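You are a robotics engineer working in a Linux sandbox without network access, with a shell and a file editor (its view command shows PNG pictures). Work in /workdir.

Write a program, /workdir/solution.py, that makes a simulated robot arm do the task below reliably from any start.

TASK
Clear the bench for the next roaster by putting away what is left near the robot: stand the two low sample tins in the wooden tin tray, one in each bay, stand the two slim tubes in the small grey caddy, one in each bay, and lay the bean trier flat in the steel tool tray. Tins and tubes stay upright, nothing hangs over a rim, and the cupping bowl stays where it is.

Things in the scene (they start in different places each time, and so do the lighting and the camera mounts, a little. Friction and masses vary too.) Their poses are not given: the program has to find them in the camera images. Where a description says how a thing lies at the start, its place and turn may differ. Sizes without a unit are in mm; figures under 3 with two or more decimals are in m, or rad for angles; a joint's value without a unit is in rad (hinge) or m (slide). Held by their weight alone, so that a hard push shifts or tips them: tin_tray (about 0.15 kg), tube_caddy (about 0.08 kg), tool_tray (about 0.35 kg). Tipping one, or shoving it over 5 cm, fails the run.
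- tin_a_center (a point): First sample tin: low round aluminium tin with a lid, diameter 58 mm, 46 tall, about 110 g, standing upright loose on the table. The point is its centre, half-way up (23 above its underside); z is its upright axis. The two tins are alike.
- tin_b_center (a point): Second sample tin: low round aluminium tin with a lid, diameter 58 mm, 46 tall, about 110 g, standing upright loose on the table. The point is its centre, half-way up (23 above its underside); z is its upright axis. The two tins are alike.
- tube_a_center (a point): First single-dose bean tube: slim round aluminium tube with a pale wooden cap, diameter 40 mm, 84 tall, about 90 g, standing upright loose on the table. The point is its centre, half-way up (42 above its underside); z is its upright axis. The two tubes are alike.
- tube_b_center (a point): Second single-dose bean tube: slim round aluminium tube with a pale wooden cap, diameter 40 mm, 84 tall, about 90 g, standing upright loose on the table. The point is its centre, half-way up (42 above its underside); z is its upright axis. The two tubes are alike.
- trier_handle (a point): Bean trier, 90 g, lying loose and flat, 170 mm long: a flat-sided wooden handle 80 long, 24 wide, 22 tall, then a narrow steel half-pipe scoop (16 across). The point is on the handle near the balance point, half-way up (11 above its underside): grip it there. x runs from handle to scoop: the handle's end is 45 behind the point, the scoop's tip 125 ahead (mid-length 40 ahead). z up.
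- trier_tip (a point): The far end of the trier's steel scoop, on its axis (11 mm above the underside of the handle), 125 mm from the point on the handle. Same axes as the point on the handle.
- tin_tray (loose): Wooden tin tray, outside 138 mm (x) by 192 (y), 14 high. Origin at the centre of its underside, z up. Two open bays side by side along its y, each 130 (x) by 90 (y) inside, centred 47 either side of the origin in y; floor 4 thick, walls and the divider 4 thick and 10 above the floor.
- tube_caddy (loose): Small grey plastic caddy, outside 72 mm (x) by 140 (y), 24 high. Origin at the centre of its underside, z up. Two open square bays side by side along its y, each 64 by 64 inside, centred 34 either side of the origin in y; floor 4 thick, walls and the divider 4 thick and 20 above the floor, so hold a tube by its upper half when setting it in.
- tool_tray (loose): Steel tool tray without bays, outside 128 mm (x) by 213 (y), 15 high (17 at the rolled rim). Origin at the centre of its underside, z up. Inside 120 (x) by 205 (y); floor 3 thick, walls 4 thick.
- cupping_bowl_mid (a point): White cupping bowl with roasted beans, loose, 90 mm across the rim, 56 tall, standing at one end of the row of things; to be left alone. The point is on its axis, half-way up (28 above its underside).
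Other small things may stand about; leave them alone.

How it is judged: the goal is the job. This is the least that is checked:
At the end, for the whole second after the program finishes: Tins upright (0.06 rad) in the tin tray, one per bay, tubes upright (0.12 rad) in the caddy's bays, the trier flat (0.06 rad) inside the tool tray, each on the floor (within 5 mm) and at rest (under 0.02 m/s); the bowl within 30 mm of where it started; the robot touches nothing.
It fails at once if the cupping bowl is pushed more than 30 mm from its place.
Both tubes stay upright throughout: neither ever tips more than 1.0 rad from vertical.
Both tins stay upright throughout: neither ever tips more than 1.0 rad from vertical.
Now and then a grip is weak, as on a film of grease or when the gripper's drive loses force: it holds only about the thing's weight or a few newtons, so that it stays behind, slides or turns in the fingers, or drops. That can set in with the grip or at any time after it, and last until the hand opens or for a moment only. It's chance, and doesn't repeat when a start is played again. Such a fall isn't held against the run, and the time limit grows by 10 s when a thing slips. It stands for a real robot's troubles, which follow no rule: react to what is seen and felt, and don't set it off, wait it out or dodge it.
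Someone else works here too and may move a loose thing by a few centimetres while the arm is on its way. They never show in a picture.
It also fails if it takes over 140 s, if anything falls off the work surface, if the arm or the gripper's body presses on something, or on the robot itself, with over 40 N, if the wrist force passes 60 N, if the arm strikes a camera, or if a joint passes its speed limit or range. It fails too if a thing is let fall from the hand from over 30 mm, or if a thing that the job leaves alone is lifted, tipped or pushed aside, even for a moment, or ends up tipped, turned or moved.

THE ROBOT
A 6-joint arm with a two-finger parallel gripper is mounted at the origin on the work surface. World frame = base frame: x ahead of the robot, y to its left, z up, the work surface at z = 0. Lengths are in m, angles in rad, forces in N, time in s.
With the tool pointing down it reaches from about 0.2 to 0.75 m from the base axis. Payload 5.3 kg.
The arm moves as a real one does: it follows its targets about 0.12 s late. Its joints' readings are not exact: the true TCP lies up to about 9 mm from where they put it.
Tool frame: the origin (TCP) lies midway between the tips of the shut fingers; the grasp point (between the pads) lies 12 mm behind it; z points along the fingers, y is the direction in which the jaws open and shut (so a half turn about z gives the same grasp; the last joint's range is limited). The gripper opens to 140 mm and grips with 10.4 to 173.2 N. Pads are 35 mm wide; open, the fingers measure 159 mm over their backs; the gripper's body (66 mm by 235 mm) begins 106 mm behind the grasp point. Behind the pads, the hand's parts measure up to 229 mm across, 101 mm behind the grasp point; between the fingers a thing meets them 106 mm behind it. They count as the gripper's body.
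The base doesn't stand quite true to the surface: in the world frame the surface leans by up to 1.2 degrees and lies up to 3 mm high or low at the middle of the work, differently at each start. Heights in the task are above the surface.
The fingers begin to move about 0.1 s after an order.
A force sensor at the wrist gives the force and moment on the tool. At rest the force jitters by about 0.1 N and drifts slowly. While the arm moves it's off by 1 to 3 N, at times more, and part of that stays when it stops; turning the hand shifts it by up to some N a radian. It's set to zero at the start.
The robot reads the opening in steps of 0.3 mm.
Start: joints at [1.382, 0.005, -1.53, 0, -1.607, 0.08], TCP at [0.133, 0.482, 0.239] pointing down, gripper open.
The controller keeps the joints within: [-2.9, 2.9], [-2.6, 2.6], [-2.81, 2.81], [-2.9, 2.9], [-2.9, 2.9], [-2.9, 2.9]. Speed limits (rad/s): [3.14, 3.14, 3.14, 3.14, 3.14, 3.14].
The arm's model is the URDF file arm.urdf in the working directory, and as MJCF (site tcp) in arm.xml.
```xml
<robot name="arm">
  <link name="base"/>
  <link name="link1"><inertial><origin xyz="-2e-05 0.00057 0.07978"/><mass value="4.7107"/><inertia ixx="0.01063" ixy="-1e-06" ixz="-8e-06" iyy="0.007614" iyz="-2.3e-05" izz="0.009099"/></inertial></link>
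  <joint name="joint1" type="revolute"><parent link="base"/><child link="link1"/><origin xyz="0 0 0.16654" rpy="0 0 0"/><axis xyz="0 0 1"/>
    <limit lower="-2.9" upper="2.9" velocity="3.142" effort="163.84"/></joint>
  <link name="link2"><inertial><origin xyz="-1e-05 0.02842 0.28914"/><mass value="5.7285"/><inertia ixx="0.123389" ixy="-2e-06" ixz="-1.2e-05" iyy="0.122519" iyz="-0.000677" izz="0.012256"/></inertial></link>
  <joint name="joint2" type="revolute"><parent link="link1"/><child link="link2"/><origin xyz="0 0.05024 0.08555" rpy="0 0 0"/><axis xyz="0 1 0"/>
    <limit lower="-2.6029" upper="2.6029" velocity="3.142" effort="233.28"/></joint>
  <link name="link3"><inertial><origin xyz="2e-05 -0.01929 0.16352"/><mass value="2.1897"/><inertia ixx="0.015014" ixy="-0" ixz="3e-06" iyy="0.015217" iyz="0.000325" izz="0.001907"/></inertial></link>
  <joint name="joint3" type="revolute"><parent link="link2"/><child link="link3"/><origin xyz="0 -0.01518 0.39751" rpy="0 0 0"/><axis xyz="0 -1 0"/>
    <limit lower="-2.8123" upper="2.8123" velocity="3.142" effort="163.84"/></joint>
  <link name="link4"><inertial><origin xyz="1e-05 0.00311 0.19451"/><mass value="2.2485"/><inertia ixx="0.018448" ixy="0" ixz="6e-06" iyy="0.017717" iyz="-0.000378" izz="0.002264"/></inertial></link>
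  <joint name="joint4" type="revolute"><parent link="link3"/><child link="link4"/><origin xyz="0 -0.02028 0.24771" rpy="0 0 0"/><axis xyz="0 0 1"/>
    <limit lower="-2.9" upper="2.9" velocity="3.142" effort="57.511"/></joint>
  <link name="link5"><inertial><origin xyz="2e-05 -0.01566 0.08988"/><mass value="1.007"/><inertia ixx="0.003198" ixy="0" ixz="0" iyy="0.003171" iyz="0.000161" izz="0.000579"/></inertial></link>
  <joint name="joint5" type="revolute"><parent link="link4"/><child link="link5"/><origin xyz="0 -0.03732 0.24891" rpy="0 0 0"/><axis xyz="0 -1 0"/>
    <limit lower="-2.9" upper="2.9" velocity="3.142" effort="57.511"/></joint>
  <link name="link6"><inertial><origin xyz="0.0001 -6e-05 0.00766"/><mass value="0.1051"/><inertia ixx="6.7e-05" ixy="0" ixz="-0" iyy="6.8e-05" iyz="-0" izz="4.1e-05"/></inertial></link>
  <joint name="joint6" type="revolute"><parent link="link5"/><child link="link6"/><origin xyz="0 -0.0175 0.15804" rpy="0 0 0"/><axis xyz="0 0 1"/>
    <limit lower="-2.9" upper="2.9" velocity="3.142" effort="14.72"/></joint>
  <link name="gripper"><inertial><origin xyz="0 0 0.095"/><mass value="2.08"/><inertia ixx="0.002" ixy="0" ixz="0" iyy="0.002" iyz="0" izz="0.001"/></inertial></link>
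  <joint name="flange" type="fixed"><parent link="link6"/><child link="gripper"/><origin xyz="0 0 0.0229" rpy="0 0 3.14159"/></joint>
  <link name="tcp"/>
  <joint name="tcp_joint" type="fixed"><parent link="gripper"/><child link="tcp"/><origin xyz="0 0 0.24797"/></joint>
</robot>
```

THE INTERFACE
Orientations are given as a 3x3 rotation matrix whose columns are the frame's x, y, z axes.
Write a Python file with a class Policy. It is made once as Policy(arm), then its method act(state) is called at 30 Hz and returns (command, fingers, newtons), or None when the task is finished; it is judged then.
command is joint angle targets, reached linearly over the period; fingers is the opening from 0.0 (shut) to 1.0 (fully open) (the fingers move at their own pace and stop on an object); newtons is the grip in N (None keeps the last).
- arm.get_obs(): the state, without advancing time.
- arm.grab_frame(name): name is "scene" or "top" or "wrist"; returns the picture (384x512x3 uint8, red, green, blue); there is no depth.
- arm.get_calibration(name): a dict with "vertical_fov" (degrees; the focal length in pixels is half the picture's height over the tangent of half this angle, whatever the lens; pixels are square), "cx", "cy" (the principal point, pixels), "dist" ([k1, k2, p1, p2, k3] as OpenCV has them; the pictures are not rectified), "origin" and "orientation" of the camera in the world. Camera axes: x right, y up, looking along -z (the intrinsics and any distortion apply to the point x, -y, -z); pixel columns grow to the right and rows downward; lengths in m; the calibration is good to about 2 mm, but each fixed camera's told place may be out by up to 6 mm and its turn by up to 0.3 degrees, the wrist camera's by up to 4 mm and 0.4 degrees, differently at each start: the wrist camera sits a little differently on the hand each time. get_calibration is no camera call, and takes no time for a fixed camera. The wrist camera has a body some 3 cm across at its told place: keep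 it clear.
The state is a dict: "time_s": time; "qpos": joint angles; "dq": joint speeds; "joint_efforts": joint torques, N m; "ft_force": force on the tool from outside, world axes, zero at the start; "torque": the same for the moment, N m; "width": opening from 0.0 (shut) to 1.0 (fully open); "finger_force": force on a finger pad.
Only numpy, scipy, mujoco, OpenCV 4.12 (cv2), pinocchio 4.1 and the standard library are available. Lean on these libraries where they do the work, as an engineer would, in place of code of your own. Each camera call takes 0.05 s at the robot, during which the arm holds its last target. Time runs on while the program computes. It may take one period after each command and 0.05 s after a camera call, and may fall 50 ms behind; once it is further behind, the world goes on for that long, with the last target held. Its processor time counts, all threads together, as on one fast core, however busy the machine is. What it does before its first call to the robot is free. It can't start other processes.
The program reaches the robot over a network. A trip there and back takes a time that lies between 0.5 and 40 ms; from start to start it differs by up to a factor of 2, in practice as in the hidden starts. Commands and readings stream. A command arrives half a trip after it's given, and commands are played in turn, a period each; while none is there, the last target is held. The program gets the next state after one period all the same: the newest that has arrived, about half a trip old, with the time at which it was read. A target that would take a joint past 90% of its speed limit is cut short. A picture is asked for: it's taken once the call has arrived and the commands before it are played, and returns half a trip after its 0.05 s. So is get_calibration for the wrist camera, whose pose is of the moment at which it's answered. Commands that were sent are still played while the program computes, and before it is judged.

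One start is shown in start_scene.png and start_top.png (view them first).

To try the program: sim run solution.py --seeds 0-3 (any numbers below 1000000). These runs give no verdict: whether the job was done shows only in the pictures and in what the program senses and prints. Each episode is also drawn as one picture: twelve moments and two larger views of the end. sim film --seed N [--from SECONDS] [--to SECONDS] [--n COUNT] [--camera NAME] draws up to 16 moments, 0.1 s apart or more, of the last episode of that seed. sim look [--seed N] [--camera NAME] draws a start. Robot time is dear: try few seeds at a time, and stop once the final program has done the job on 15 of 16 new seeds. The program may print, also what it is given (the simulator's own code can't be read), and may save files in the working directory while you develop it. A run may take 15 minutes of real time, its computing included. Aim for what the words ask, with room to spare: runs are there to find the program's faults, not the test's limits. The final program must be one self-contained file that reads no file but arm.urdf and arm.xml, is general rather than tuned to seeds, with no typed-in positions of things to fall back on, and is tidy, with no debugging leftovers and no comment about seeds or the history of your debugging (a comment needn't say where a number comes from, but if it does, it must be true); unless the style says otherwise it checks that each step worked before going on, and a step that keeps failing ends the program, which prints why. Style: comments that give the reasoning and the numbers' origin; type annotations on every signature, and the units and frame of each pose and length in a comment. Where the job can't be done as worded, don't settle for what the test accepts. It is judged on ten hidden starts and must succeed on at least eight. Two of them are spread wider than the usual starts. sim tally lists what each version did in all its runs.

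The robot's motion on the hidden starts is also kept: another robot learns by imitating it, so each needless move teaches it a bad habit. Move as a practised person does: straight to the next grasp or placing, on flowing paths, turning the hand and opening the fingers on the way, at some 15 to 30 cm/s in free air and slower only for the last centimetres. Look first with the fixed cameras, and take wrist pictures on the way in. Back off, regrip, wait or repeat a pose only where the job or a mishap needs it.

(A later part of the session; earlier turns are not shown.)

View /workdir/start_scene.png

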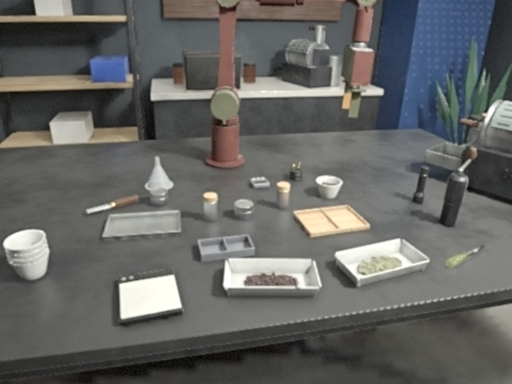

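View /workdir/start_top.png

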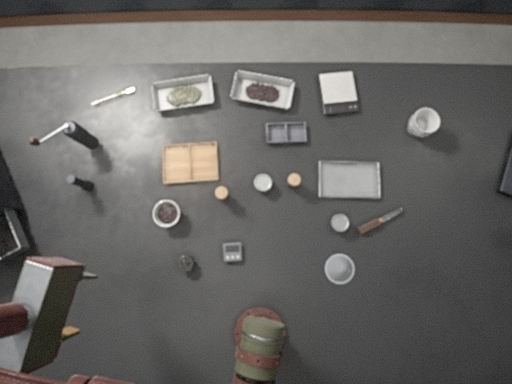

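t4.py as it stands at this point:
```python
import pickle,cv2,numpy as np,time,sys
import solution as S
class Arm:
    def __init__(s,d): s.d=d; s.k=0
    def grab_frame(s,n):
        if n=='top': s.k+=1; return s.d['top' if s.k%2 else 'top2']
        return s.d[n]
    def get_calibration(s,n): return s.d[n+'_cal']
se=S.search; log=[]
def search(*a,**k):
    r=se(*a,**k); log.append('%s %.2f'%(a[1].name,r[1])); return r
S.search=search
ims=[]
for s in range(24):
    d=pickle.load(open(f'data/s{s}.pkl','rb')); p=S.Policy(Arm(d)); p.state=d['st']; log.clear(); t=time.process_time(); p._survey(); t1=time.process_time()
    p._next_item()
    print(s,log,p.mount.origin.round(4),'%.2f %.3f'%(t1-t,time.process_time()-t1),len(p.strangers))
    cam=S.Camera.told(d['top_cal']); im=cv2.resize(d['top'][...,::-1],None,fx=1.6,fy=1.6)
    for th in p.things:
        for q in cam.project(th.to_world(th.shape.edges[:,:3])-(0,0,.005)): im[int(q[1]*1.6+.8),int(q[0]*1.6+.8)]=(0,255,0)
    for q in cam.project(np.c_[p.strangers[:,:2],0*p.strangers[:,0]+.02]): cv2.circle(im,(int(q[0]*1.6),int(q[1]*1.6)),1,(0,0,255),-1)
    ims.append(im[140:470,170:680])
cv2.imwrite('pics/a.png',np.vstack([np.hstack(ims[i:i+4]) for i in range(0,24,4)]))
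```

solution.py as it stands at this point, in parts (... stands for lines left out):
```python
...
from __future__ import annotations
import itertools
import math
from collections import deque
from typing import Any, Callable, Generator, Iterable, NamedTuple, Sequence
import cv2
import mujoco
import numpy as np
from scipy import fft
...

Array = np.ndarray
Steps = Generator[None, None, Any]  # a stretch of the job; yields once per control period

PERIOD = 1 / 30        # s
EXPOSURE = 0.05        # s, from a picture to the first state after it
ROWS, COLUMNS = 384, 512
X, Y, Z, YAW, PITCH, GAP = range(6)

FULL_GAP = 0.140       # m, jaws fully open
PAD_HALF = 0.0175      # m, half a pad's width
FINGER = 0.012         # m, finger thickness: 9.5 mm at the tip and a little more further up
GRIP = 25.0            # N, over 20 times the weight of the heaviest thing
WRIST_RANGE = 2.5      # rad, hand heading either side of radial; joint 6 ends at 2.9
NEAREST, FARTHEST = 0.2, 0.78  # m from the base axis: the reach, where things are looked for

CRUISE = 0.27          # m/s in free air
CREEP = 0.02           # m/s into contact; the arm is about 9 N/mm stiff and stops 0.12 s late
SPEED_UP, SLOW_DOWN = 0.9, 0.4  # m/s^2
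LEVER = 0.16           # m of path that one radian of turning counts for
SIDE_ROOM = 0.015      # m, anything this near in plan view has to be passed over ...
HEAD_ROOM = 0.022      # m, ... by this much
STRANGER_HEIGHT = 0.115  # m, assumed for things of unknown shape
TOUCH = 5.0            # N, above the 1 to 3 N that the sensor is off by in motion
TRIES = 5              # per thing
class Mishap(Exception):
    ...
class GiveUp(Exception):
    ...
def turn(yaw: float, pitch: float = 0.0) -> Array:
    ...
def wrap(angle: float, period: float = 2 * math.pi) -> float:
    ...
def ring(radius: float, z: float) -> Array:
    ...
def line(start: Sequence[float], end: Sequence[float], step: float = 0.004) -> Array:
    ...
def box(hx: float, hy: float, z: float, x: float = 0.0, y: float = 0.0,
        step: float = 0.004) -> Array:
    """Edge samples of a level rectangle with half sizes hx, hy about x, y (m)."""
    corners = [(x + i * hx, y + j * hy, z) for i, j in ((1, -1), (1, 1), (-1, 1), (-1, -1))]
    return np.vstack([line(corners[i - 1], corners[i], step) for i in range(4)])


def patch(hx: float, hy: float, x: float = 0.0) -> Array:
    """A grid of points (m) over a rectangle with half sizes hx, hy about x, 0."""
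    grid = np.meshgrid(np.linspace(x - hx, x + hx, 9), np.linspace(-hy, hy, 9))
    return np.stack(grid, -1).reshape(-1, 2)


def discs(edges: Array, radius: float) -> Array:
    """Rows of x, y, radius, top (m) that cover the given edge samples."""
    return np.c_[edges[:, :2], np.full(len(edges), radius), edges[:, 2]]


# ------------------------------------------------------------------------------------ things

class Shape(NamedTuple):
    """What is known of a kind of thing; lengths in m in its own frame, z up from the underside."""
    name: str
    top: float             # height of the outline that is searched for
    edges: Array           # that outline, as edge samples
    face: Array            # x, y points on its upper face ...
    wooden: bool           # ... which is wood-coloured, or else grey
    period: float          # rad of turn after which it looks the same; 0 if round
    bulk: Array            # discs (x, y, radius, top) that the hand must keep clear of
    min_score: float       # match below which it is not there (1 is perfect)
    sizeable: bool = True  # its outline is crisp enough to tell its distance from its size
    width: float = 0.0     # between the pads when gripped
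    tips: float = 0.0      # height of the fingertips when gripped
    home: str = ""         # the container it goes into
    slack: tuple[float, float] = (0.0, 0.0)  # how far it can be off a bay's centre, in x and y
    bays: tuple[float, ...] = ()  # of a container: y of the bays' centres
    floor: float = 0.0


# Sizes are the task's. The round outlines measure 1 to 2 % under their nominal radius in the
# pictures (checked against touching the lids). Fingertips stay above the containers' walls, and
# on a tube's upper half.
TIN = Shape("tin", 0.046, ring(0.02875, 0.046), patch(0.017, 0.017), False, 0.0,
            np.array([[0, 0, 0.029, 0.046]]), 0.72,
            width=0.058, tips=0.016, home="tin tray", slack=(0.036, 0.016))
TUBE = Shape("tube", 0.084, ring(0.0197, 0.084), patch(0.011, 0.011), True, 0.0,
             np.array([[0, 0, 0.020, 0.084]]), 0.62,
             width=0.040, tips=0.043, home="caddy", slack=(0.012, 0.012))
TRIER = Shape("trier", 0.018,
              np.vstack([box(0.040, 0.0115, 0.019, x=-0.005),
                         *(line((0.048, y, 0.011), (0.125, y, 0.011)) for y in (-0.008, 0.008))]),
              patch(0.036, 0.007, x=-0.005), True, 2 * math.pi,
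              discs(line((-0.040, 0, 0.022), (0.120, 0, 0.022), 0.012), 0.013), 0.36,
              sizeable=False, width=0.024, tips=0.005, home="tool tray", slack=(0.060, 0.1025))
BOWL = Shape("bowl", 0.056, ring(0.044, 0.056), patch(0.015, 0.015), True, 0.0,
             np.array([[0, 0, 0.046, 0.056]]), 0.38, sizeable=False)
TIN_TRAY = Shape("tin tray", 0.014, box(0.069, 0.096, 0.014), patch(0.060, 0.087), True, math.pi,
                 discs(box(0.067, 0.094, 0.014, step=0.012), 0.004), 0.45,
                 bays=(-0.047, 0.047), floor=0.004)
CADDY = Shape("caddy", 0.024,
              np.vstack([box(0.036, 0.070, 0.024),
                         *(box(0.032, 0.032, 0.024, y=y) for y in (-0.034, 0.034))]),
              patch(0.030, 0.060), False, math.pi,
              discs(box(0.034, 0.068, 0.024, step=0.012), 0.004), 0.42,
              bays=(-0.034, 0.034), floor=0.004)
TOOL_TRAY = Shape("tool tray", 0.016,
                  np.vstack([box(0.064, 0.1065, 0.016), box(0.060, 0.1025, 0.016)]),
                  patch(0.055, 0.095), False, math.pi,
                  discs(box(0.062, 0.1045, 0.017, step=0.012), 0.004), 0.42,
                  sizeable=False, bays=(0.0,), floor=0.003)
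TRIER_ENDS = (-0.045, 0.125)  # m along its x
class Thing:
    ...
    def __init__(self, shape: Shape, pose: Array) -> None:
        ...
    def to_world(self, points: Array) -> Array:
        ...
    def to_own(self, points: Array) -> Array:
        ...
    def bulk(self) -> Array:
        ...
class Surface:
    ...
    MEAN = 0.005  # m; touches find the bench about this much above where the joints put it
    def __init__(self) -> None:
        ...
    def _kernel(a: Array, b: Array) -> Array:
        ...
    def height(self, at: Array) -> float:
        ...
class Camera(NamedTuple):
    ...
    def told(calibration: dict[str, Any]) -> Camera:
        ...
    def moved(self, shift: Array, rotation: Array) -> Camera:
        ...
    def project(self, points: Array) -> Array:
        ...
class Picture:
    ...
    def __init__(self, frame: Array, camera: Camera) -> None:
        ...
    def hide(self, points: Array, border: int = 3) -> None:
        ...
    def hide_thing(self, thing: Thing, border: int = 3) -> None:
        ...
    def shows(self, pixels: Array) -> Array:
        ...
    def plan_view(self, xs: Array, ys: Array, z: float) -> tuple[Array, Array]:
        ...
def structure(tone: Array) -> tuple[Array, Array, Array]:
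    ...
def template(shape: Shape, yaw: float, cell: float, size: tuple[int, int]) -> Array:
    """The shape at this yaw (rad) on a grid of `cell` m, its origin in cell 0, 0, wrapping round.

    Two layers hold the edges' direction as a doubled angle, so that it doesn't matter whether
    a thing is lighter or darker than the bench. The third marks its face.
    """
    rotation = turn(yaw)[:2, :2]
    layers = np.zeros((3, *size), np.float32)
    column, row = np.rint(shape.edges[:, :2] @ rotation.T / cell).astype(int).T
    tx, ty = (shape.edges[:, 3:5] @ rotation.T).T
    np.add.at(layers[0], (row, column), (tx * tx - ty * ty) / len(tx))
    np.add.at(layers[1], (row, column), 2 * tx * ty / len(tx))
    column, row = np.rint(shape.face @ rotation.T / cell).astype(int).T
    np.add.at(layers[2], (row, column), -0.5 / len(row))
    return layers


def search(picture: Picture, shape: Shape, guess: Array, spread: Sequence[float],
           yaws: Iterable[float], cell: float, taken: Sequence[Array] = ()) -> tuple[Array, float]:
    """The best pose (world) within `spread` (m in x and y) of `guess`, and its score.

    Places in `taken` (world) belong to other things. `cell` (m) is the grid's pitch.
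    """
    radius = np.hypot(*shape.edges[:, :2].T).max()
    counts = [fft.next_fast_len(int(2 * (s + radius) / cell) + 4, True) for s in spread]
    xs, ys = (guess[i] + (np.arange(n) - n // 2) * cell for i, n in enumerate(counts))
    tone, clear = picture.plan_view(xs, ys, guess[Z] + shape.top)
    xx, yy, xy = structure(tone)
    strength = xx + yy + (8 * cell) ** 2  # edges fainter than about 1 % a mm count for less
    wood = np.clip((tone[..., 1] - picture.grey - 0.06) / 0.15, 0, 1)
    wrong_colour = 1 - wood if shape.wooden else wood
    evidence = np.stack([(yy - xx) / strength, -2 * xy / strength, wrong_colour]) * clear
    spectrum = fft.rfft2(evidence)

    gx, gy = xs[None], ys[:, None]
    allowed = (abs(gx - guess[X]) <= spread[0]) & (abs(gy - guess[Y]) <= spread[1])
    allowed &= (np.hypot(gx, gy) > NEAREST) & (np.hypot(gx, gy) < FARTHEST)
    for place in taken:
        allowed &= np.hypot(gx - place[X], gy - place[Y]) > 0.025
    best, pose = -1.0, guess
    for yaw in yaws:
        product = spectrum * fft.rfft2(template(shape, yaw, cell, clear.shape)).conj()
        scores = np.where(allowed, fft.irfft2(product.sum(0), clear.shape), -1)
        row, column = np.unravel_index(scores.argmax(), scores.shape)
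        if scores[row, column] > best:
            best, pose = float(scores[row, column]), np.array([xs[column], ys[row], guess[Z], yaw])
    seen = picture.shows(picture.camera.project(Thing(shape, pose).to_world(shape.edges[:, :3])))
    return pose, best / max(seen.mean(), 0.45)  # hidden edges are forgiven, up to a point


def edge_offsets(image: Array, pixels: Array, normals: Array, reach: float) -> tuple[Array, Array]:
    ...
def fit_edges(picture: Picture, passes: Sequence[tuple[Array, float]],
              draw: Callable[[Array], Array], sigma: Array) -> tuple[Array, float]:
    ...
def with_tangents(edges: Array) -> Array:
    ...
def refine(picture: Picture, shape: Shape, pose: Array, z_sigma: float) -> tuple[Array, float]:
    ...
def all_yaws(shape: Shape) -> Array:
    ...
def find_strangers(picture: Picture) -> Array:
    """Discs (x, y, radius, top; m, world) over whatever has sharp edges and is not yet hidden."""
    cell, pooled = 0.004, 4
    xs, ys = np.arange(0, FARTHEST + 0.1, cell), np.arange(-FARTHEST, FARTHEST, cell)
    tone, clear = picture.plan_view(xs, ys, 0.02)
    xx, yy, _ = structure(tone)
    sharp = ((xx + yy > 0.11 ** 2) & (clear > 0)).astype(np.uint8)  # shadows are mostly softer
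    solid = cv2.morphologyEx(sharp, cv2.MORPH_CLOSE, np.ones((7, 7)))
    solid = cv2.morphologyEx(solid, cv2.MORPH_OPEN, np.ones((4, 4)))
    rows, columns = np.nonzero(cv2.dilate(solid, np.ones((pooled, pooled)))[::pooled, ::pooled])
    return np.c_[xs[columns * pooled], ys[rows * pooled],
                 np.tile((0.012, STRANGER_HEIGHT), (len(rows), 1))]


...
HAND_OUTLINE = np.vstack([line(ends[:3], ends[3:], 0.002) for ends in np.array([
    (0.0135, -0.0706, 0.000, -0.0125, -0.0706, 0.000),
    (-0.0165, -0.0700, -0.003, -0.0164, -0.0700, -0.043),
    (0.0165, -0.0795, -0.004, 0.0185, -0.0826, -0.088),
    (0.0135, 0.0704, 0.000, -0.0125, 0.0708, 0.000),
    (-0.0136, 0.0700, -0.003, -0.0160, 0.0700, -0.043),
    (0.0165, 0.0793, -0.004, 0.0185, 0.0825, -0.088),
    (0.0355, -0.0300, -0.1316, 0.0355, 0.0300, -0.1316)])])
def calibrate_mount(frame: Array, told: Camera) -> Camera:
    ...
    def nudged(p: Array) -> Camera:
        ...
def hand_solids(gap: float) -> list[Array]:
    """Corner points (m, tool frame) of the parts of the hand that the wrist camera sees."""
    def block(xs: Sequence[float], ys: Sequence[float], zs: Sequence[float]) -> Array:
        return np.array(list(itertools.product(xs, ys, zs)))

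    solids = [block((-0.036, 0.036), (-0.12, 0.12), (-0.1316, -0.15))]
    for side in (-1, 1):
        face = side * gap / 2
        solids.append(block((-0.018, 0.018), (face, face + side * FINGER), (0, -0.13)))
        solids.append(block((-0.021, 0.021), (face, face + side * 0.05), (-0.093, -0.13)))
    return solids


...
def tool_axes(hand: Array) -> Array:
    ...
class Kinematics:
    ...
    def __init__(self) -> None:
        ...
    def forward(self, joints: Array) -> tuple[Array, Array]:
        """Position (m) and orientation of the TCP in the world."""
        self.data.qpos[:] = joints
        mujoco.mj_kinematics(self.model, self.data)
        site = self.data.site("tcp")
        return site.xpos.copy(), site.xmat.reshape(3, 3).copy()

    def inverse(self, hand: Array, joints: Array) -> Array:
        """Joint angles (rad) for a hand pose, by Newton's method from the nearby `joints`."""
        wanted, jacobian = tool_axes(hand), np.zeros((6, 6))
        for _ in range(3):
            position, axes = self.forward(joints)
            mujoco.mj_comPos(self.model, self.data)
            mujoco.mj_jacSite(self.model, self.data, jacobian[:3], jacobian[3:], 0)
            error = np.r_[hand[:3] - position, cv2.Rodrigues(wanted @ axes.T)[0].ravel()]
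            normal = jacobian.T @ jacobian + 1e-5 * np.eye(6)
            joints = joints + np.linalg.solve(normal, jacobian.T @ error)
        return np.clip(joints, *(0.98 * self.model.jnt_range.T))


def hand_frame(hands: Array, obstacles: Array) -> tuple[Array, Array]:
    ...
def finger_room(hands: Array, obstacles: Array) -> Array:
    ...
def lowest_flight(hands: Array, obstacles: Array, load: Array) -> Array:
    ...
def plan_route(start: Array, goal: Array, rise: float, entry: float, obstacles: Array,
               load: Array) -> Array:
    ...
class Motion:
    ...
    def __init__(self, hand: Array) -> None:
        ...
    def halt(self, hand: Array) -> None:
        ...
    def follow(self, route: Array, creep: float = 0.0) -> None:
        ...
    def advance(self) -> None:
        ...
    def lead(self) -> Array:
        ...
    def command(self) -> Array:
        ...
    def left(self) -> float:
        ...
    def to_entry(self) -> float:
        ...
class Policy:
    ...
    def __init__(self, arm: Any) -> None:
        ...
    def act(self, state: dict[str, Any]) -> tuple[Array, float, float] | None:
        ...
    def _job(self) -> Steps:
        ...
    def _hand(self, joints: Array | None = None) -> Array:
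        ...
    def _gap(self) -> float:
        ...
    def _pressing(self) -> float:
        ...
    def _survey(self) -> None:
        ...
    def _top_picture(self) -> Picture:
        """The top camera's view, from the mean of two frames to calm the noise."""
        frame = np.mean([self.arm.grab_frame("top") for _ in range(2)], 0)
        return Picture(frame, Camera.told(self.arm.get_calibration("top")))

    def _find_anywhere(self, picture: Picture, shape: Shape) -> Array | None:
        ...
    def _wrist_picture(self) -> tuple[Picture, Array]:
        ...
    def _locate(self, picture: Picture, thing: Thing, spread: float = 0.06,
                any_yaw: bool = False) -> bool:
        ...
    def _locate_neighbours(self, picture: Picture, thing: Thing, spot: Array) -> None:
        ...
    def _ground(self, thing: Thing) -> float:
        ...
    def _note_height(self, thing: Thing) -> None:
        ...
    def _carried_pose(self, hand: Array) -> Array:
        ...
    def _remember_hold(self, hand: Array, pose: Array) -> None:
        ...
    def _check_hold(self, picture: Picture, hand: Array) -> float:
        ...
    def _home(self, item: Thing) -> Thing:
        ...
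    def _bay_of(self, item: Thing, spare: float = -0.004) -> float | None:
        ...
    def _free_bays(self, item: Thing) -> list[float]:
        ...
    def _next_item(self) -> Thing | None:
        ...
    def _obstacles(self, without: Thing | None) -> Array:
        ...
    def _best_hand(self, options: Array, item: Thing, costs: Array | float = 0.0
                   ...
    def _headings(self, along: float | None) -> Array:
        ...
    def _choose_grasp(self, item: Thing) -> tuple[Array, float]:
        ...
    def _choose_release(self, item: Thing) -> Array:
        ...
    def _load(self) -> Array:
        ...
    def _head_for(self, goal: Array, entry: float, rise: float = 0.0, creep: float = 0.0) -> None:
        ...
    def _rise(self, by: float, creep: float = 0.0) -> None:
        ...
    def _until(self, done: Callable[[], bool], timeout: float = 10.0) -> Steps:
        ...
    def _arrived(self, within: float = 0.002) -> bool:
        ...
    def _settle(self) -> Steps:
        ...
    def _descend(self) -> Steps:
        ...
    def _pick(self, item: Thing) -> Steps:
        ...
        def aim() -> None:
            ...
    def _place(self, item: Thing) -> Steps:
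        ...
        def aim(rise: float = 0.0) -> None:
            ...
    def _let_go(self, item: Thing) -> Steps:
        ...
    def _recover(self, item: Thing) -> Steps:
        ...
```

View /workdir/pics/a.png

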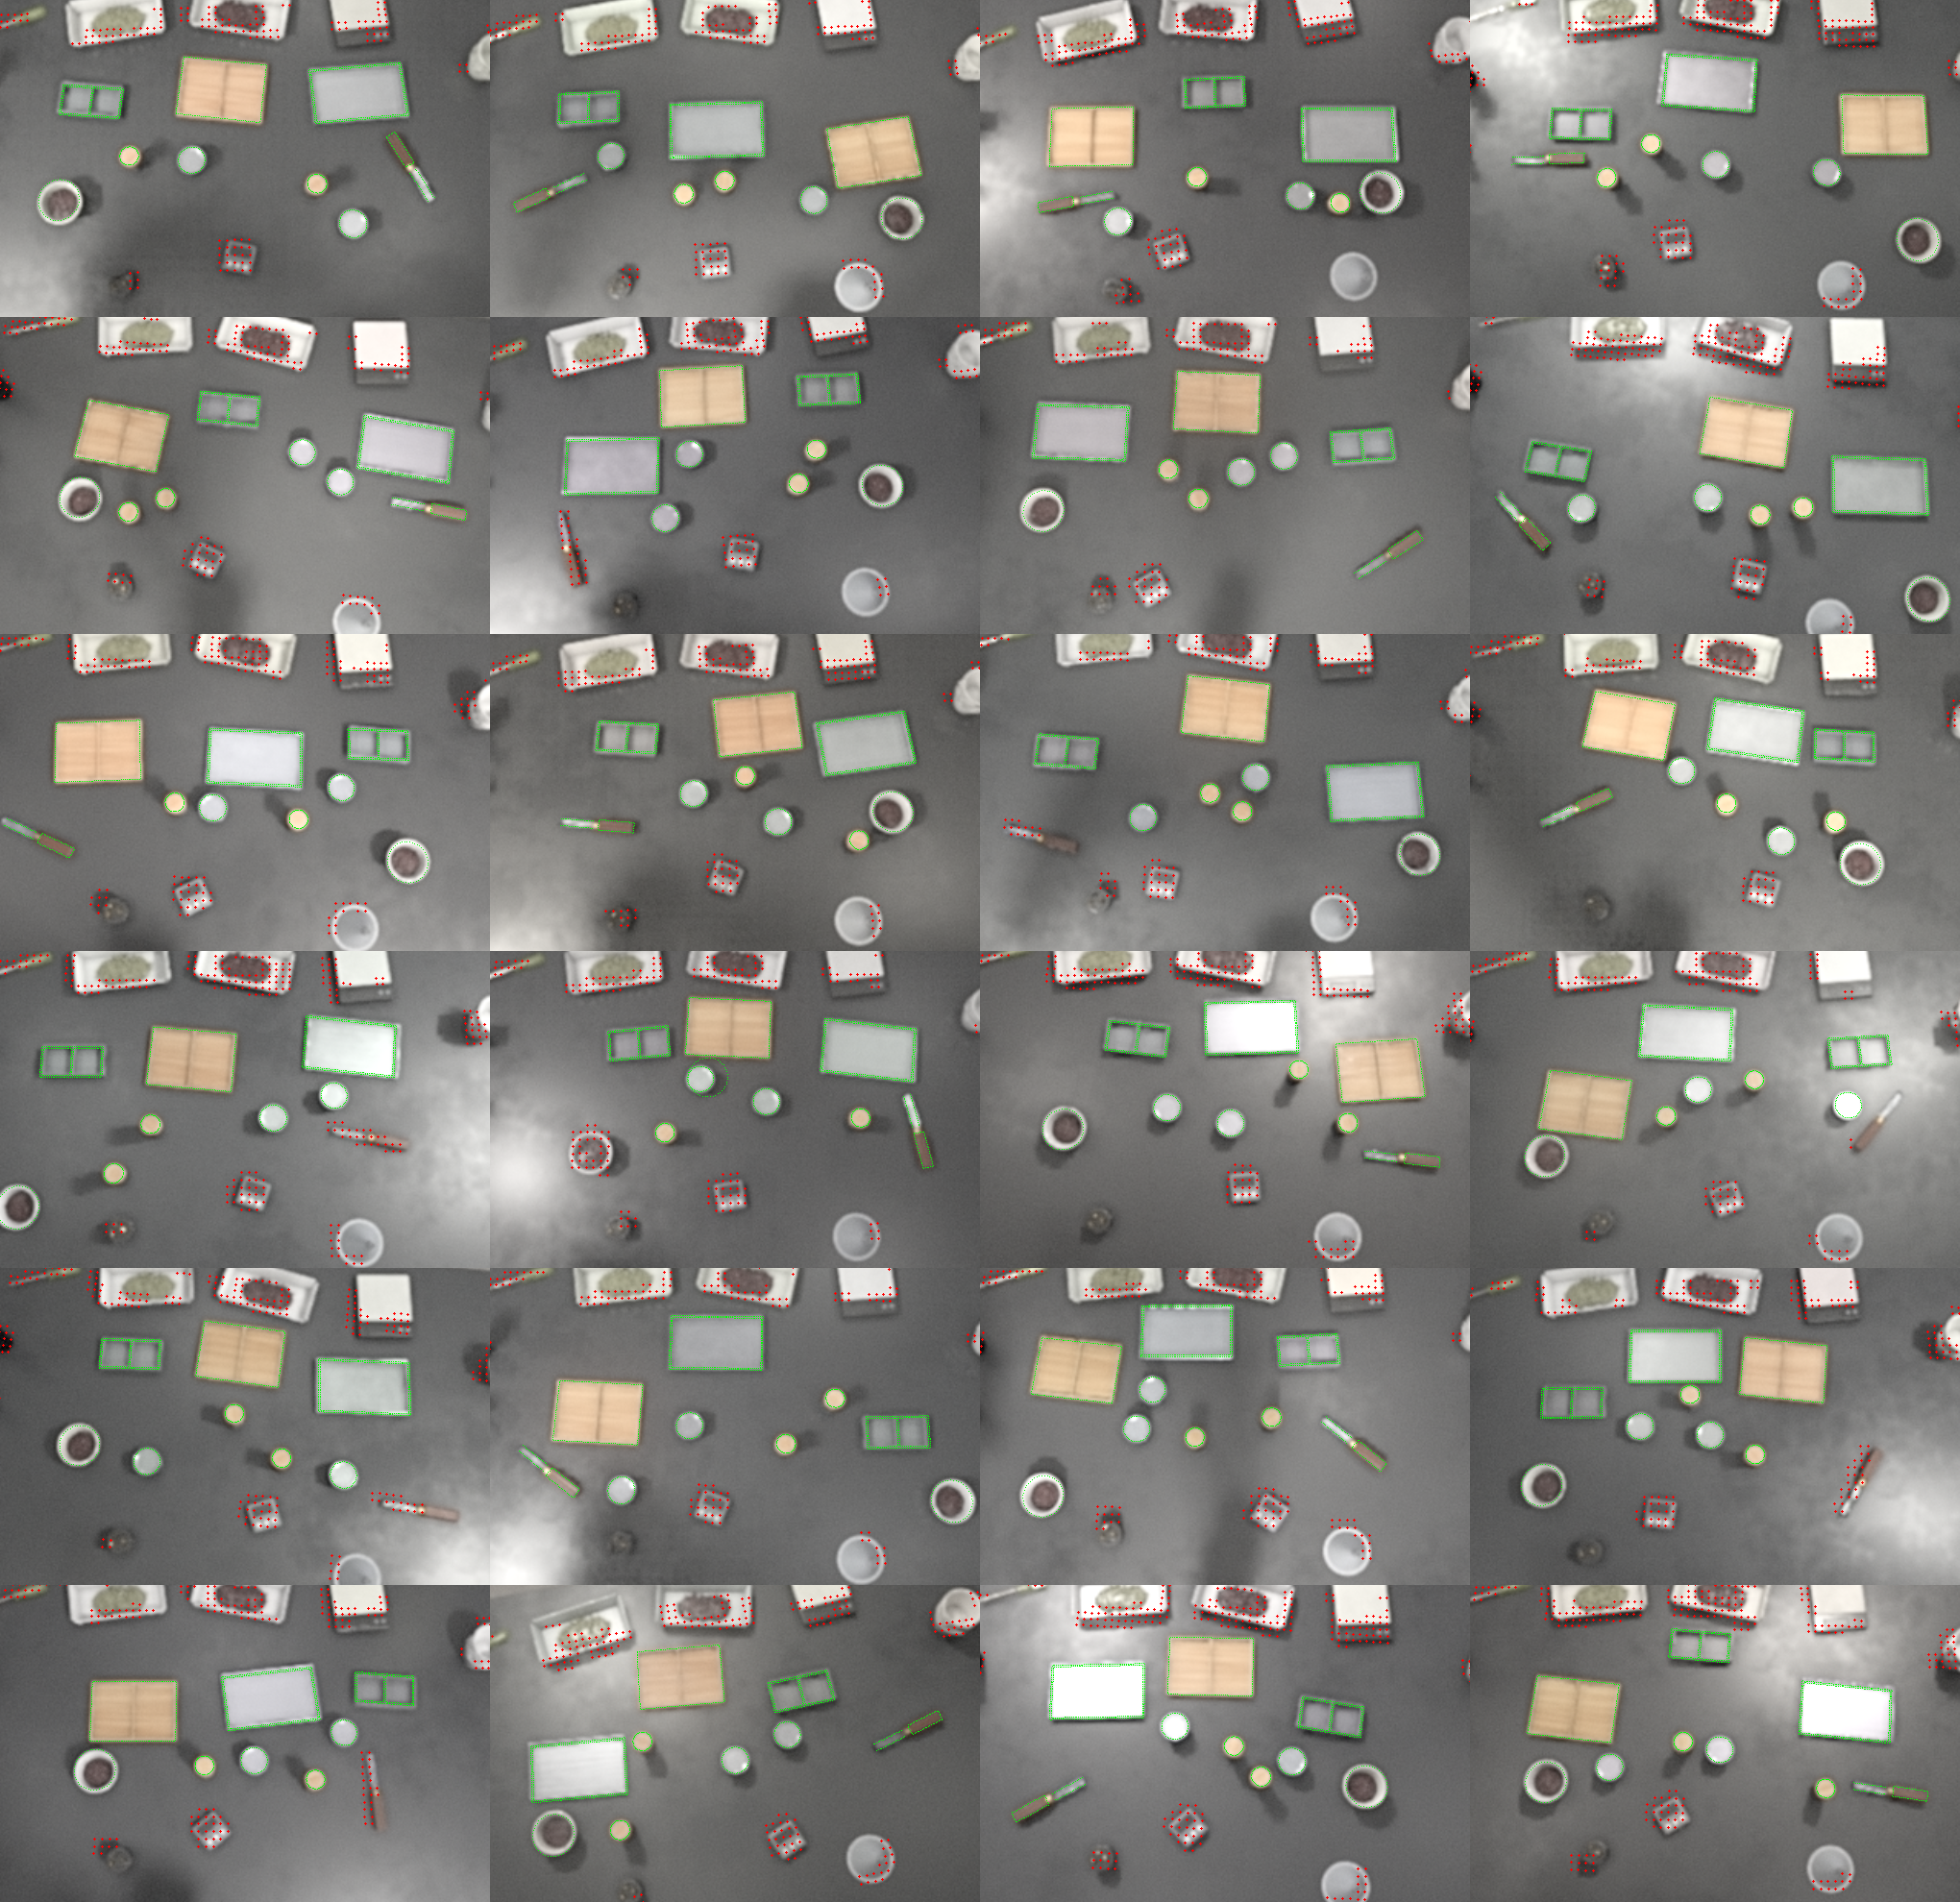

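```bash
cd /workdir; python - <<'E'
s=open('solution.py').read()
def R(a,b,n=1):
    global s
    assert s.count(a)>=1,a
    s=s.replace(a,b)
R('''def patch(hx: float, hy: float, x: float = 0.0) -> Array:
    """A grid of points (m) over a rectangle with half sizes hx, hy about x, 0."""
    grid = np.meshgrid(np.linspace(x - hx, x + hx, 9), np.linspace(-hy, hy, 9))
    return np.stack(grid, -1).reshape(-1, 2)
''','''def patch(colour: int, hx: float, hy: float, x: float = 0.0, y: float = 0.0, n: int = 9) -> Array:
    """Rows of x, y (m) and colour: n by n points on a rectangle with half sizes hx, hy about x, y."""
    xs, ys = np.meshgrid(np.linspace(x - hx, x + hx, n), np.linspace(y - hy, y + hy, n))
    return np.c_[xs.ravel(), ys.ravel(), np.full(n * n, colour)]


def block(xs: Sequence[float], ys: Sequence[float], zs: Sequence[float]) -> Array:
    """The corners (m) of a box with these bounds."""
    return np.array(list(itertools.product(xs, ys, zs)))
''')
R('''    def block(xs: Sequence[float], ys: Sequence[float], zs: Sequence[float]) -> Array:
        return np.array(list(itertools.product(xs, ys, zs)))

''','')
R('''    face: Array            # x, y points on its upper face ...
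    wooden: bool           # ... which is wood-coloured, or else grey
''','''    face: Array            # x, y points seen from above, and whether each is BROWN or GREY
''')
R("X, Y, Z, YAW, PITCH, GAP = range(6)\n","X, Y, Z, YAW, PITCH, GAP = range(6)\nBROWN, GREY = 1, -1    # wood and beans; metal, plastic and the bench\n")
R("patch(0.017, 0.017), False,","patch(GREY, 0.017, 0.017),")
R("patch(0.011, 0.011), True,","patch(BROWN, 0.011, 0.011),")
R("patch(0.036, 0.007, x=-0.005), True, 2 * math.pi,","""np.vstack([patch(BROWN, 0.036, 0.006, x=-0.005), patch(GREY, 0.03, 0.004, 0.09, n=5),
                         *(patch(GREY, 0.036, 0.002, y=y, n=4) for y in (-0.026, 0.026))]),
              2 * math.pi,""")
R("patch(0.015, 0.015), True,","patch(BROWN, 0.015, 0.015),")
R("patch(0.060, 0.087), True,","patch(BROWN, 0.060, 0.087),")
R("patch(0.030, 0.060), False,","patch(GREY, 0.030, 0.060),")
R("patch(0.055, 0.095), False,","patch(GREY, 0.055, 0.095),")
R("The third marks its face.","The third holds its colours.")
R("shape.face @ rotation.T","shape.face[:, :2] @ rotation.T")
R("-0.5 / len(row))","0.25 * shape.face[:, 2] / len(row))")
R('''    wood = np.clip((tone[..., 1] - picture.grey - 0.06) / 0.15, 0, 1)
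    wrong_colour = 1 - wood if shape.wooden else wood
    evidence = np.stack([(yy - xx) / strength, -2 * xy / strength, wrong_colour]) * clear
''','''    colour = np.clip((tone[..., 1] - picture.grey - 0.12) / 0.07, GREY, BROWN)
    evidence = np.stack([(yy - xx) / strength, -2 * xy / strength, colour]) * clear
''')
R("    return pose, best / max(seen.mean(), 0.45)  # hidden edges are forgiven, up to a point","    # Hidden edges are forgiven, up to a point. Right colours add nothing, wrong ones cost 0.5.\n    return pose, best / max(seen.mean(), 0.45) - 0.25")
R('''    sharp = ((xx + yy > 0.11 ** 2) & (clear > 0)).astype(np.uint8)  # shadows are mostly softer
    solid = cv2.morphologyEx(sharp, cv2.MORPH_CLOSE, np.ones((7, 7)))
    solid = cv2.morphologyEx(solid, cv2.MORPH_OPEN, np.ones((4, 4)))
    rows, columns = np.nonzero(cv2.dilate(solid, np.ones((pooled, pooled)))[::pooled, ::pooled])
''','''    sharp = ((xx + yy > 0.075 ** 2) & (clear > 0)).astype(np.uint8)
    sharp = cv2.morphologyEx(sharp, cv2.MORPH_CLOSE, np.ones((5, 5)))
    solid = np.zeros_like(sharp)
    for outline in cv2.findContours(sharp, cv2.RETR_EXTERNAL, cv2.CHAIN_APPROX_SIMPLE)[0]:
        hull = cv2.convexHull(outline)
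        mask = cv2.fillConvexPoly(np.zeros_like(sharp), hull, 1)
        # A shadow's edge is a thin arc; a thing's edges go round an area.
        if cv2.countNonZero(mask & sharp) * cell ** 2 > 0.028 ** 2:
            solid |= mask & clear
    rows, columns = np.nonzero(cv2.dilate(solid, np.ones((3, 3)))[::pooled, ::pooled])
''')
R('''        """The top camera's view, from the mean of two frames to calm the noise."""
        frame = np.mean([self.arm.grab_frame("top") for _ in range(2)], 0)
        return Picture(frame, Camera.told(self.arm.get_calibration("top")))
''','''        """The top camera's view with the robot hidden; two frames are averaged against noise."""
        frame = np.mean([self.arm.grab_frame("top") for _ in range(2)], 0)
        picture = Picture(frame, Camera.told(self.arm.get_calibration("top")))
        for solid in self.kinematics.solids(self.state["qpos"]):
            picture.hide(solid)
        return picture
''')
R('''    def inverse(self''','''    def solids(self, joints: Array) -> list[Array]:
        """Corner points (m, world) of generous boxes around the arm's links and the hand."""
        position, axes = self.forward(joints)
        cube = block(*[(-0.07, 0.07)] * 3)
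        links = [np.vstack([a + cube, b + cube]) for a, b in itertools.pairwise(self.data.xpos)]
        hand = [block((-0.02, 0.02), (-0.085, 0.085), (0, -0.12)),
                block((-0.04, 0.10), (-0.12, 0.12), (-0.11, -0.25))]
        return links + [solid @ axes.T + position for solid in hand]

    def inverse(self''')
open('solution.py','w').write(s)
E
sed -i "s/r=se(\*a,\*\*k); log.append('%s %.2f'%(a\[1\].name,r\[1\]))/r=se(*a,**k); r2=se(*a,taken=[r[0]+np.array([x,y,0,0]) for x in (-.03,0,.03) for y in (-.03,0,.03)]) if a[1].name in ('trier','bowl','caddy') else (0,0); log.append('%s %.2f\/%.2f'%(a[1].name[:5],r[1],r2[1]))/" t4.py
OMP_NUM_THREADS=1 python t4.py
```

View /workdir/pics/a.png

```text
0 ['tin t 0.89/0.00', 'tube 0.97/0.00', 'tube 0.97/0.00', 'tool  0.83/0.00', 'tin 0.98/0.00', 'tin 0.97/0.00', 'caddy 0.64/0.40', 'bowl 0.73/0.22', 'trier 0.75/0.32'] [ 0.0868  0.0024 -0.2071] 1.55 0.090 551
1 ['tin t 0.87/0.00', 'tube 0.97/0.00', 'tube 0.96/0.00', 'tool  0.81/0.00', 'tin 0.97/0.00', 'tin 0.94/0.00', 'caddy 0.56/0.38', 'bowl 0.75/0.35', 'trier 0.65/0.30'] [ 0.0868  0.0059 -0.2083] 1.60 0.057 610
2 ['tin t 0.84/0.00', 'tube 0.97/0.00', 'tube 0.96/0.00', 'tool  0.76/0.00', 'tin 0.96/0.00', 'tin 0.95/0.00', 'caddy 0.62/0.43', 'bowl 0.83/0.35', 'trier 0.62/0.26'] [ 0.0879  0.0031 -0.2088] 1.29 0.060 660
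3 ['tin t 0.90/0.00', 'tube 0.97/0.00', 'tube 0.96/0.00', 'tool  0.76/0.00', 'tin 0.97/0.00', 'tin 0.96/0.00', 'caddy 0.72/0.41', 'bowl 0.82/0.35', 'trier 0.58/0.42'] [ 0.0847  0.0032 -0.2066] 1.31 0.053 659
4 ['tin t 0.85/0.00', 'tube 0.97/0.00', 'tube 0.96/0.00', 'tool  0.67/0.00', 'tin 0.97/0.00', 'tin 0.96/0.00', 'caddy 0.52/0.36', 'bowl 0.80/0.35', 'trier 0.74/0.34'] [ 0.0845  0.0032 -0.2116] 1.26 0.063 573
5 ['tin t 0.92/0.00', 'tube 0.96/0.00', 'tube 0.96/0.00', 'tool  0.70/0.00', 'tin 0.96/0.00', 'tin 0.95/0.00', 'caddy 0.62/0.41', 'bowl 0.88/0.37', 'trier 0.69/0.27'] [ 0.0824  0.0029 -0.2099] 1.58 0.083 627
6 ['tin t 0.86/0.00', 'tube 0.96/0.00', 'tube 0.95/0.00', 'tool  0.72/0.00', 'tin 0.97/0.00', 'tin 0.96/0.00', 'caddy 0.62/0.41', 'bowl 0.83/0.13', 'trier 0.64/0.28'] [ 0.0855  0.0023 -0.2062] 1.33 0.058 508
7 ['tin t 0.88/0.00', 'tube 0.97/0.00', 'tube 0.97/0.00', 'tool  0.79/0.00', 'tin 0.97/0.00', 'tin 0.95/0.00', 'caddy 0.69/0.44', 'bowl 0.82/0.37', 'trier 0.71/0.39'] [ 0.0855  0.0044 -0.2083] 1.47 0.066 636
8 ['tin t 0.92/0.00', 'tube 0.96/0.00', 'tube 0.96/0.00', 'tool  0.85/0.00', 'tin 0.97/0.00', 'tin 0.95/0.00', 'caddy 0.62/0.44', 'bowl 0.76/0.34', 'trier 0.75/0.30'] [ 0.0864  0.0051 -0.2081] 1.44 0.057 584
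9 ['tin t 0.91/0.00', 'tube 0.97/0.00', 'tube 0.96/0.00', 'tool  0.80/0.00', 'tin 0.97/0.00', 'tin 0.96/0.00', 'caddy 0.66/0.42', 'bowl 0.82/0.35', 'trier 0.69/0.24'] [ 0.0851  0.0022 -0.2079] 1.57 0.085 631
10 ['tin t 0.91/0.00', 'tube 0.97/0.00', 'tube 0.96/0.00', 'tool  0.90/0.00', 'tin 0.98/0.00', 'tin 0.97/0.00', 'caddy 0.62/0.40', 'bowl 0.72/0.37', 'trier 0.62/0.48'] [ 0.0874  0.0058 -0.2106] 1.66 0.089 578
11 ['tin t 0.88/0.00', 'tube 0.96/0.00', 'tube 0.93/0.00', 'tool  0.72/0.00', 'tin 0.97/0.00', 'tin 0.97/0.00', 'caddy 0.63/0.34', 'bowl 0.85/0.26', 'trier 0.72/0.29'] [ 0.0883  0.0025 -0.21  ] 1.74 0.110 538
12 ['tin t 0.91/0.00', 'tube 0.94/0.00', 'tube 0.94/0.00', 'tool  0.78/0.00', 'tin 0.97/0.00', 'tin 0.97/0.00', 'caddy 0.58/0.37', 'bowl 0.84/0.37', 'trier 0.52/0.40'] [ 0.0841  0.0039 -0.2062] 1.83 0.065 624
13 ['tin t 0.91/0.00', 'tube 0.97/0.00', 'tube 0.96/0.00', 'tool  0.81/0.00', 'tin 0.97/0.00', 'tin 0.97/0.00', 'caddy 0.64/0.42', 'bowl 0.48/0.34', 'trier 0.76/0.32'] [ 0.0853  0.0018 -0.2075] 2.09 0.110 569
14 ['tin t 0.80/0.00', 'tube 0.96/0.00', 'tube 0.84/0.00', 'tool  0.85/0.00', 'tin 0.97/0.00', 'tin 0.97/0.00', 'caddy 0.60/0.40', 'bowl 0.72/0.38', 'trier 0.65/0.47'] [ 0.087   0.0028 -0.2079] 2.06 0.072 636
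15 ['tin t 0.84/0.00', 'tube 0.96/0.00', 'tube 0.94/0.00', 'tool  0.79/0.00', 'tin 0.97/0.00', 'tin 0.93/0.00', 'caddy 0.71/0.39', 'bowl 0.76/0.36', 'trier 0.60/0.44'] [ 0.0848  0.007  -0.2071] 2.05 0.078 612
16 ['tin t 0.86/0.00', 'tube 0.97/0.00', 'tube 0.95/0.00', 'tool  0.71/0.00', 'tin 0.95/0.00', 'tin 0.94/0.00', 'caddy 0.61/0.43', 'bowl 0.89/0.31', 'trier 0.60/0.28'] [ 0.0874  0.0043 -0.207 ] 1.54 0.067 622
17 ['tin t 0.86/0.00', 'tube 0.97/0.00', 'tube 0.96/0.00', 'tool  0.79/0.00', 'tin 0.96/0.00', 'tin 0.95/0.00', 'caddy 0.64/0.39', 'bowl 0.80/0.37', 'trier 0.58/0.25'] [ 0.0832  0.0044 -0.206 ] 2.07 0.083 573
18 ['tin t 0.84/0.00', 'tube 0.97/0.00', 'tube 0.96/0.00', 'tool  0.70/0.00', 'tin 0.96/0.00', 'tin 0.93/0.00', 'caddy 0.57/0.42', 'bowl 0.84/0.36', 'trier 0.74/0.29'] [ 0.0875  0.0033 -0.2063] 2.08 0.078 567
19 ['tin t 0.89/0.00', 'tube 0.97/0.00', 'tube 0.96/0.00', 'tool  0.92/0.00', 'tin 0.97/0.00', 'tin 0.96/0.00', 'caddy 0.51/0.39', 'bowl 0.73/0.24', 'trier 0.55/0.31'] [ 0.0863  0.0057 -0.2081] 1.58 0.060 521
20 ['tin t 0.90/0.00', 'tube 0.97/0.00', 'tube 0.96/0.00', 'tool  0.69/0.00', 'tin 0.97/0.00', 'tin 0.97/0.00', 'caddy 0.62/0.41', 'bowl 0.83/0.30', 'trier 0.61/0.30'] [ 0.0851  0.0035 -0.2075] 1.56 0.063 530
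21 ['tin t 0.75/0.00', 'tube 0.96/0.00', 'tube 0.90/0.00', 'tool  0.79/0.00', 'tin 0.96/0.00', 'tin 0.95/0.00', 'caddy 0.56/0.42', 'bowl 0.63/0.36', 'trier 0.64/0.41'] [ 0.0843  0.0033 -0.2078] 1.36 0.081 630
22 ['tin t 0.84/0.00', 'tube 0.97/0.00', 'tube 0.97/0.00', 'tool  0.77/0.00', 'tin 0.97/0.00', 'tin 0.96/0.00', 'caddy 0.67/0.40', 'bowl 0.84/0.37', 'trier 0.67/0.44'] [ 0.0868  0.003  -0.2101] 1.71 0.083 692
23 ['tin t 0.89/0.00', 'tube 0.97/0.00', 'tube 0.96/0.00', 'tool  0.84/0.00', 'tin 0.97/0.00', 'tin 0.97/0.00', 'caddy 0.60/0.41', 'bowl 0.74/0.37', 'trier 0.67/0.48'] [ 0.0864  0.0034 -0.2062] 1.43 0.077 646
```

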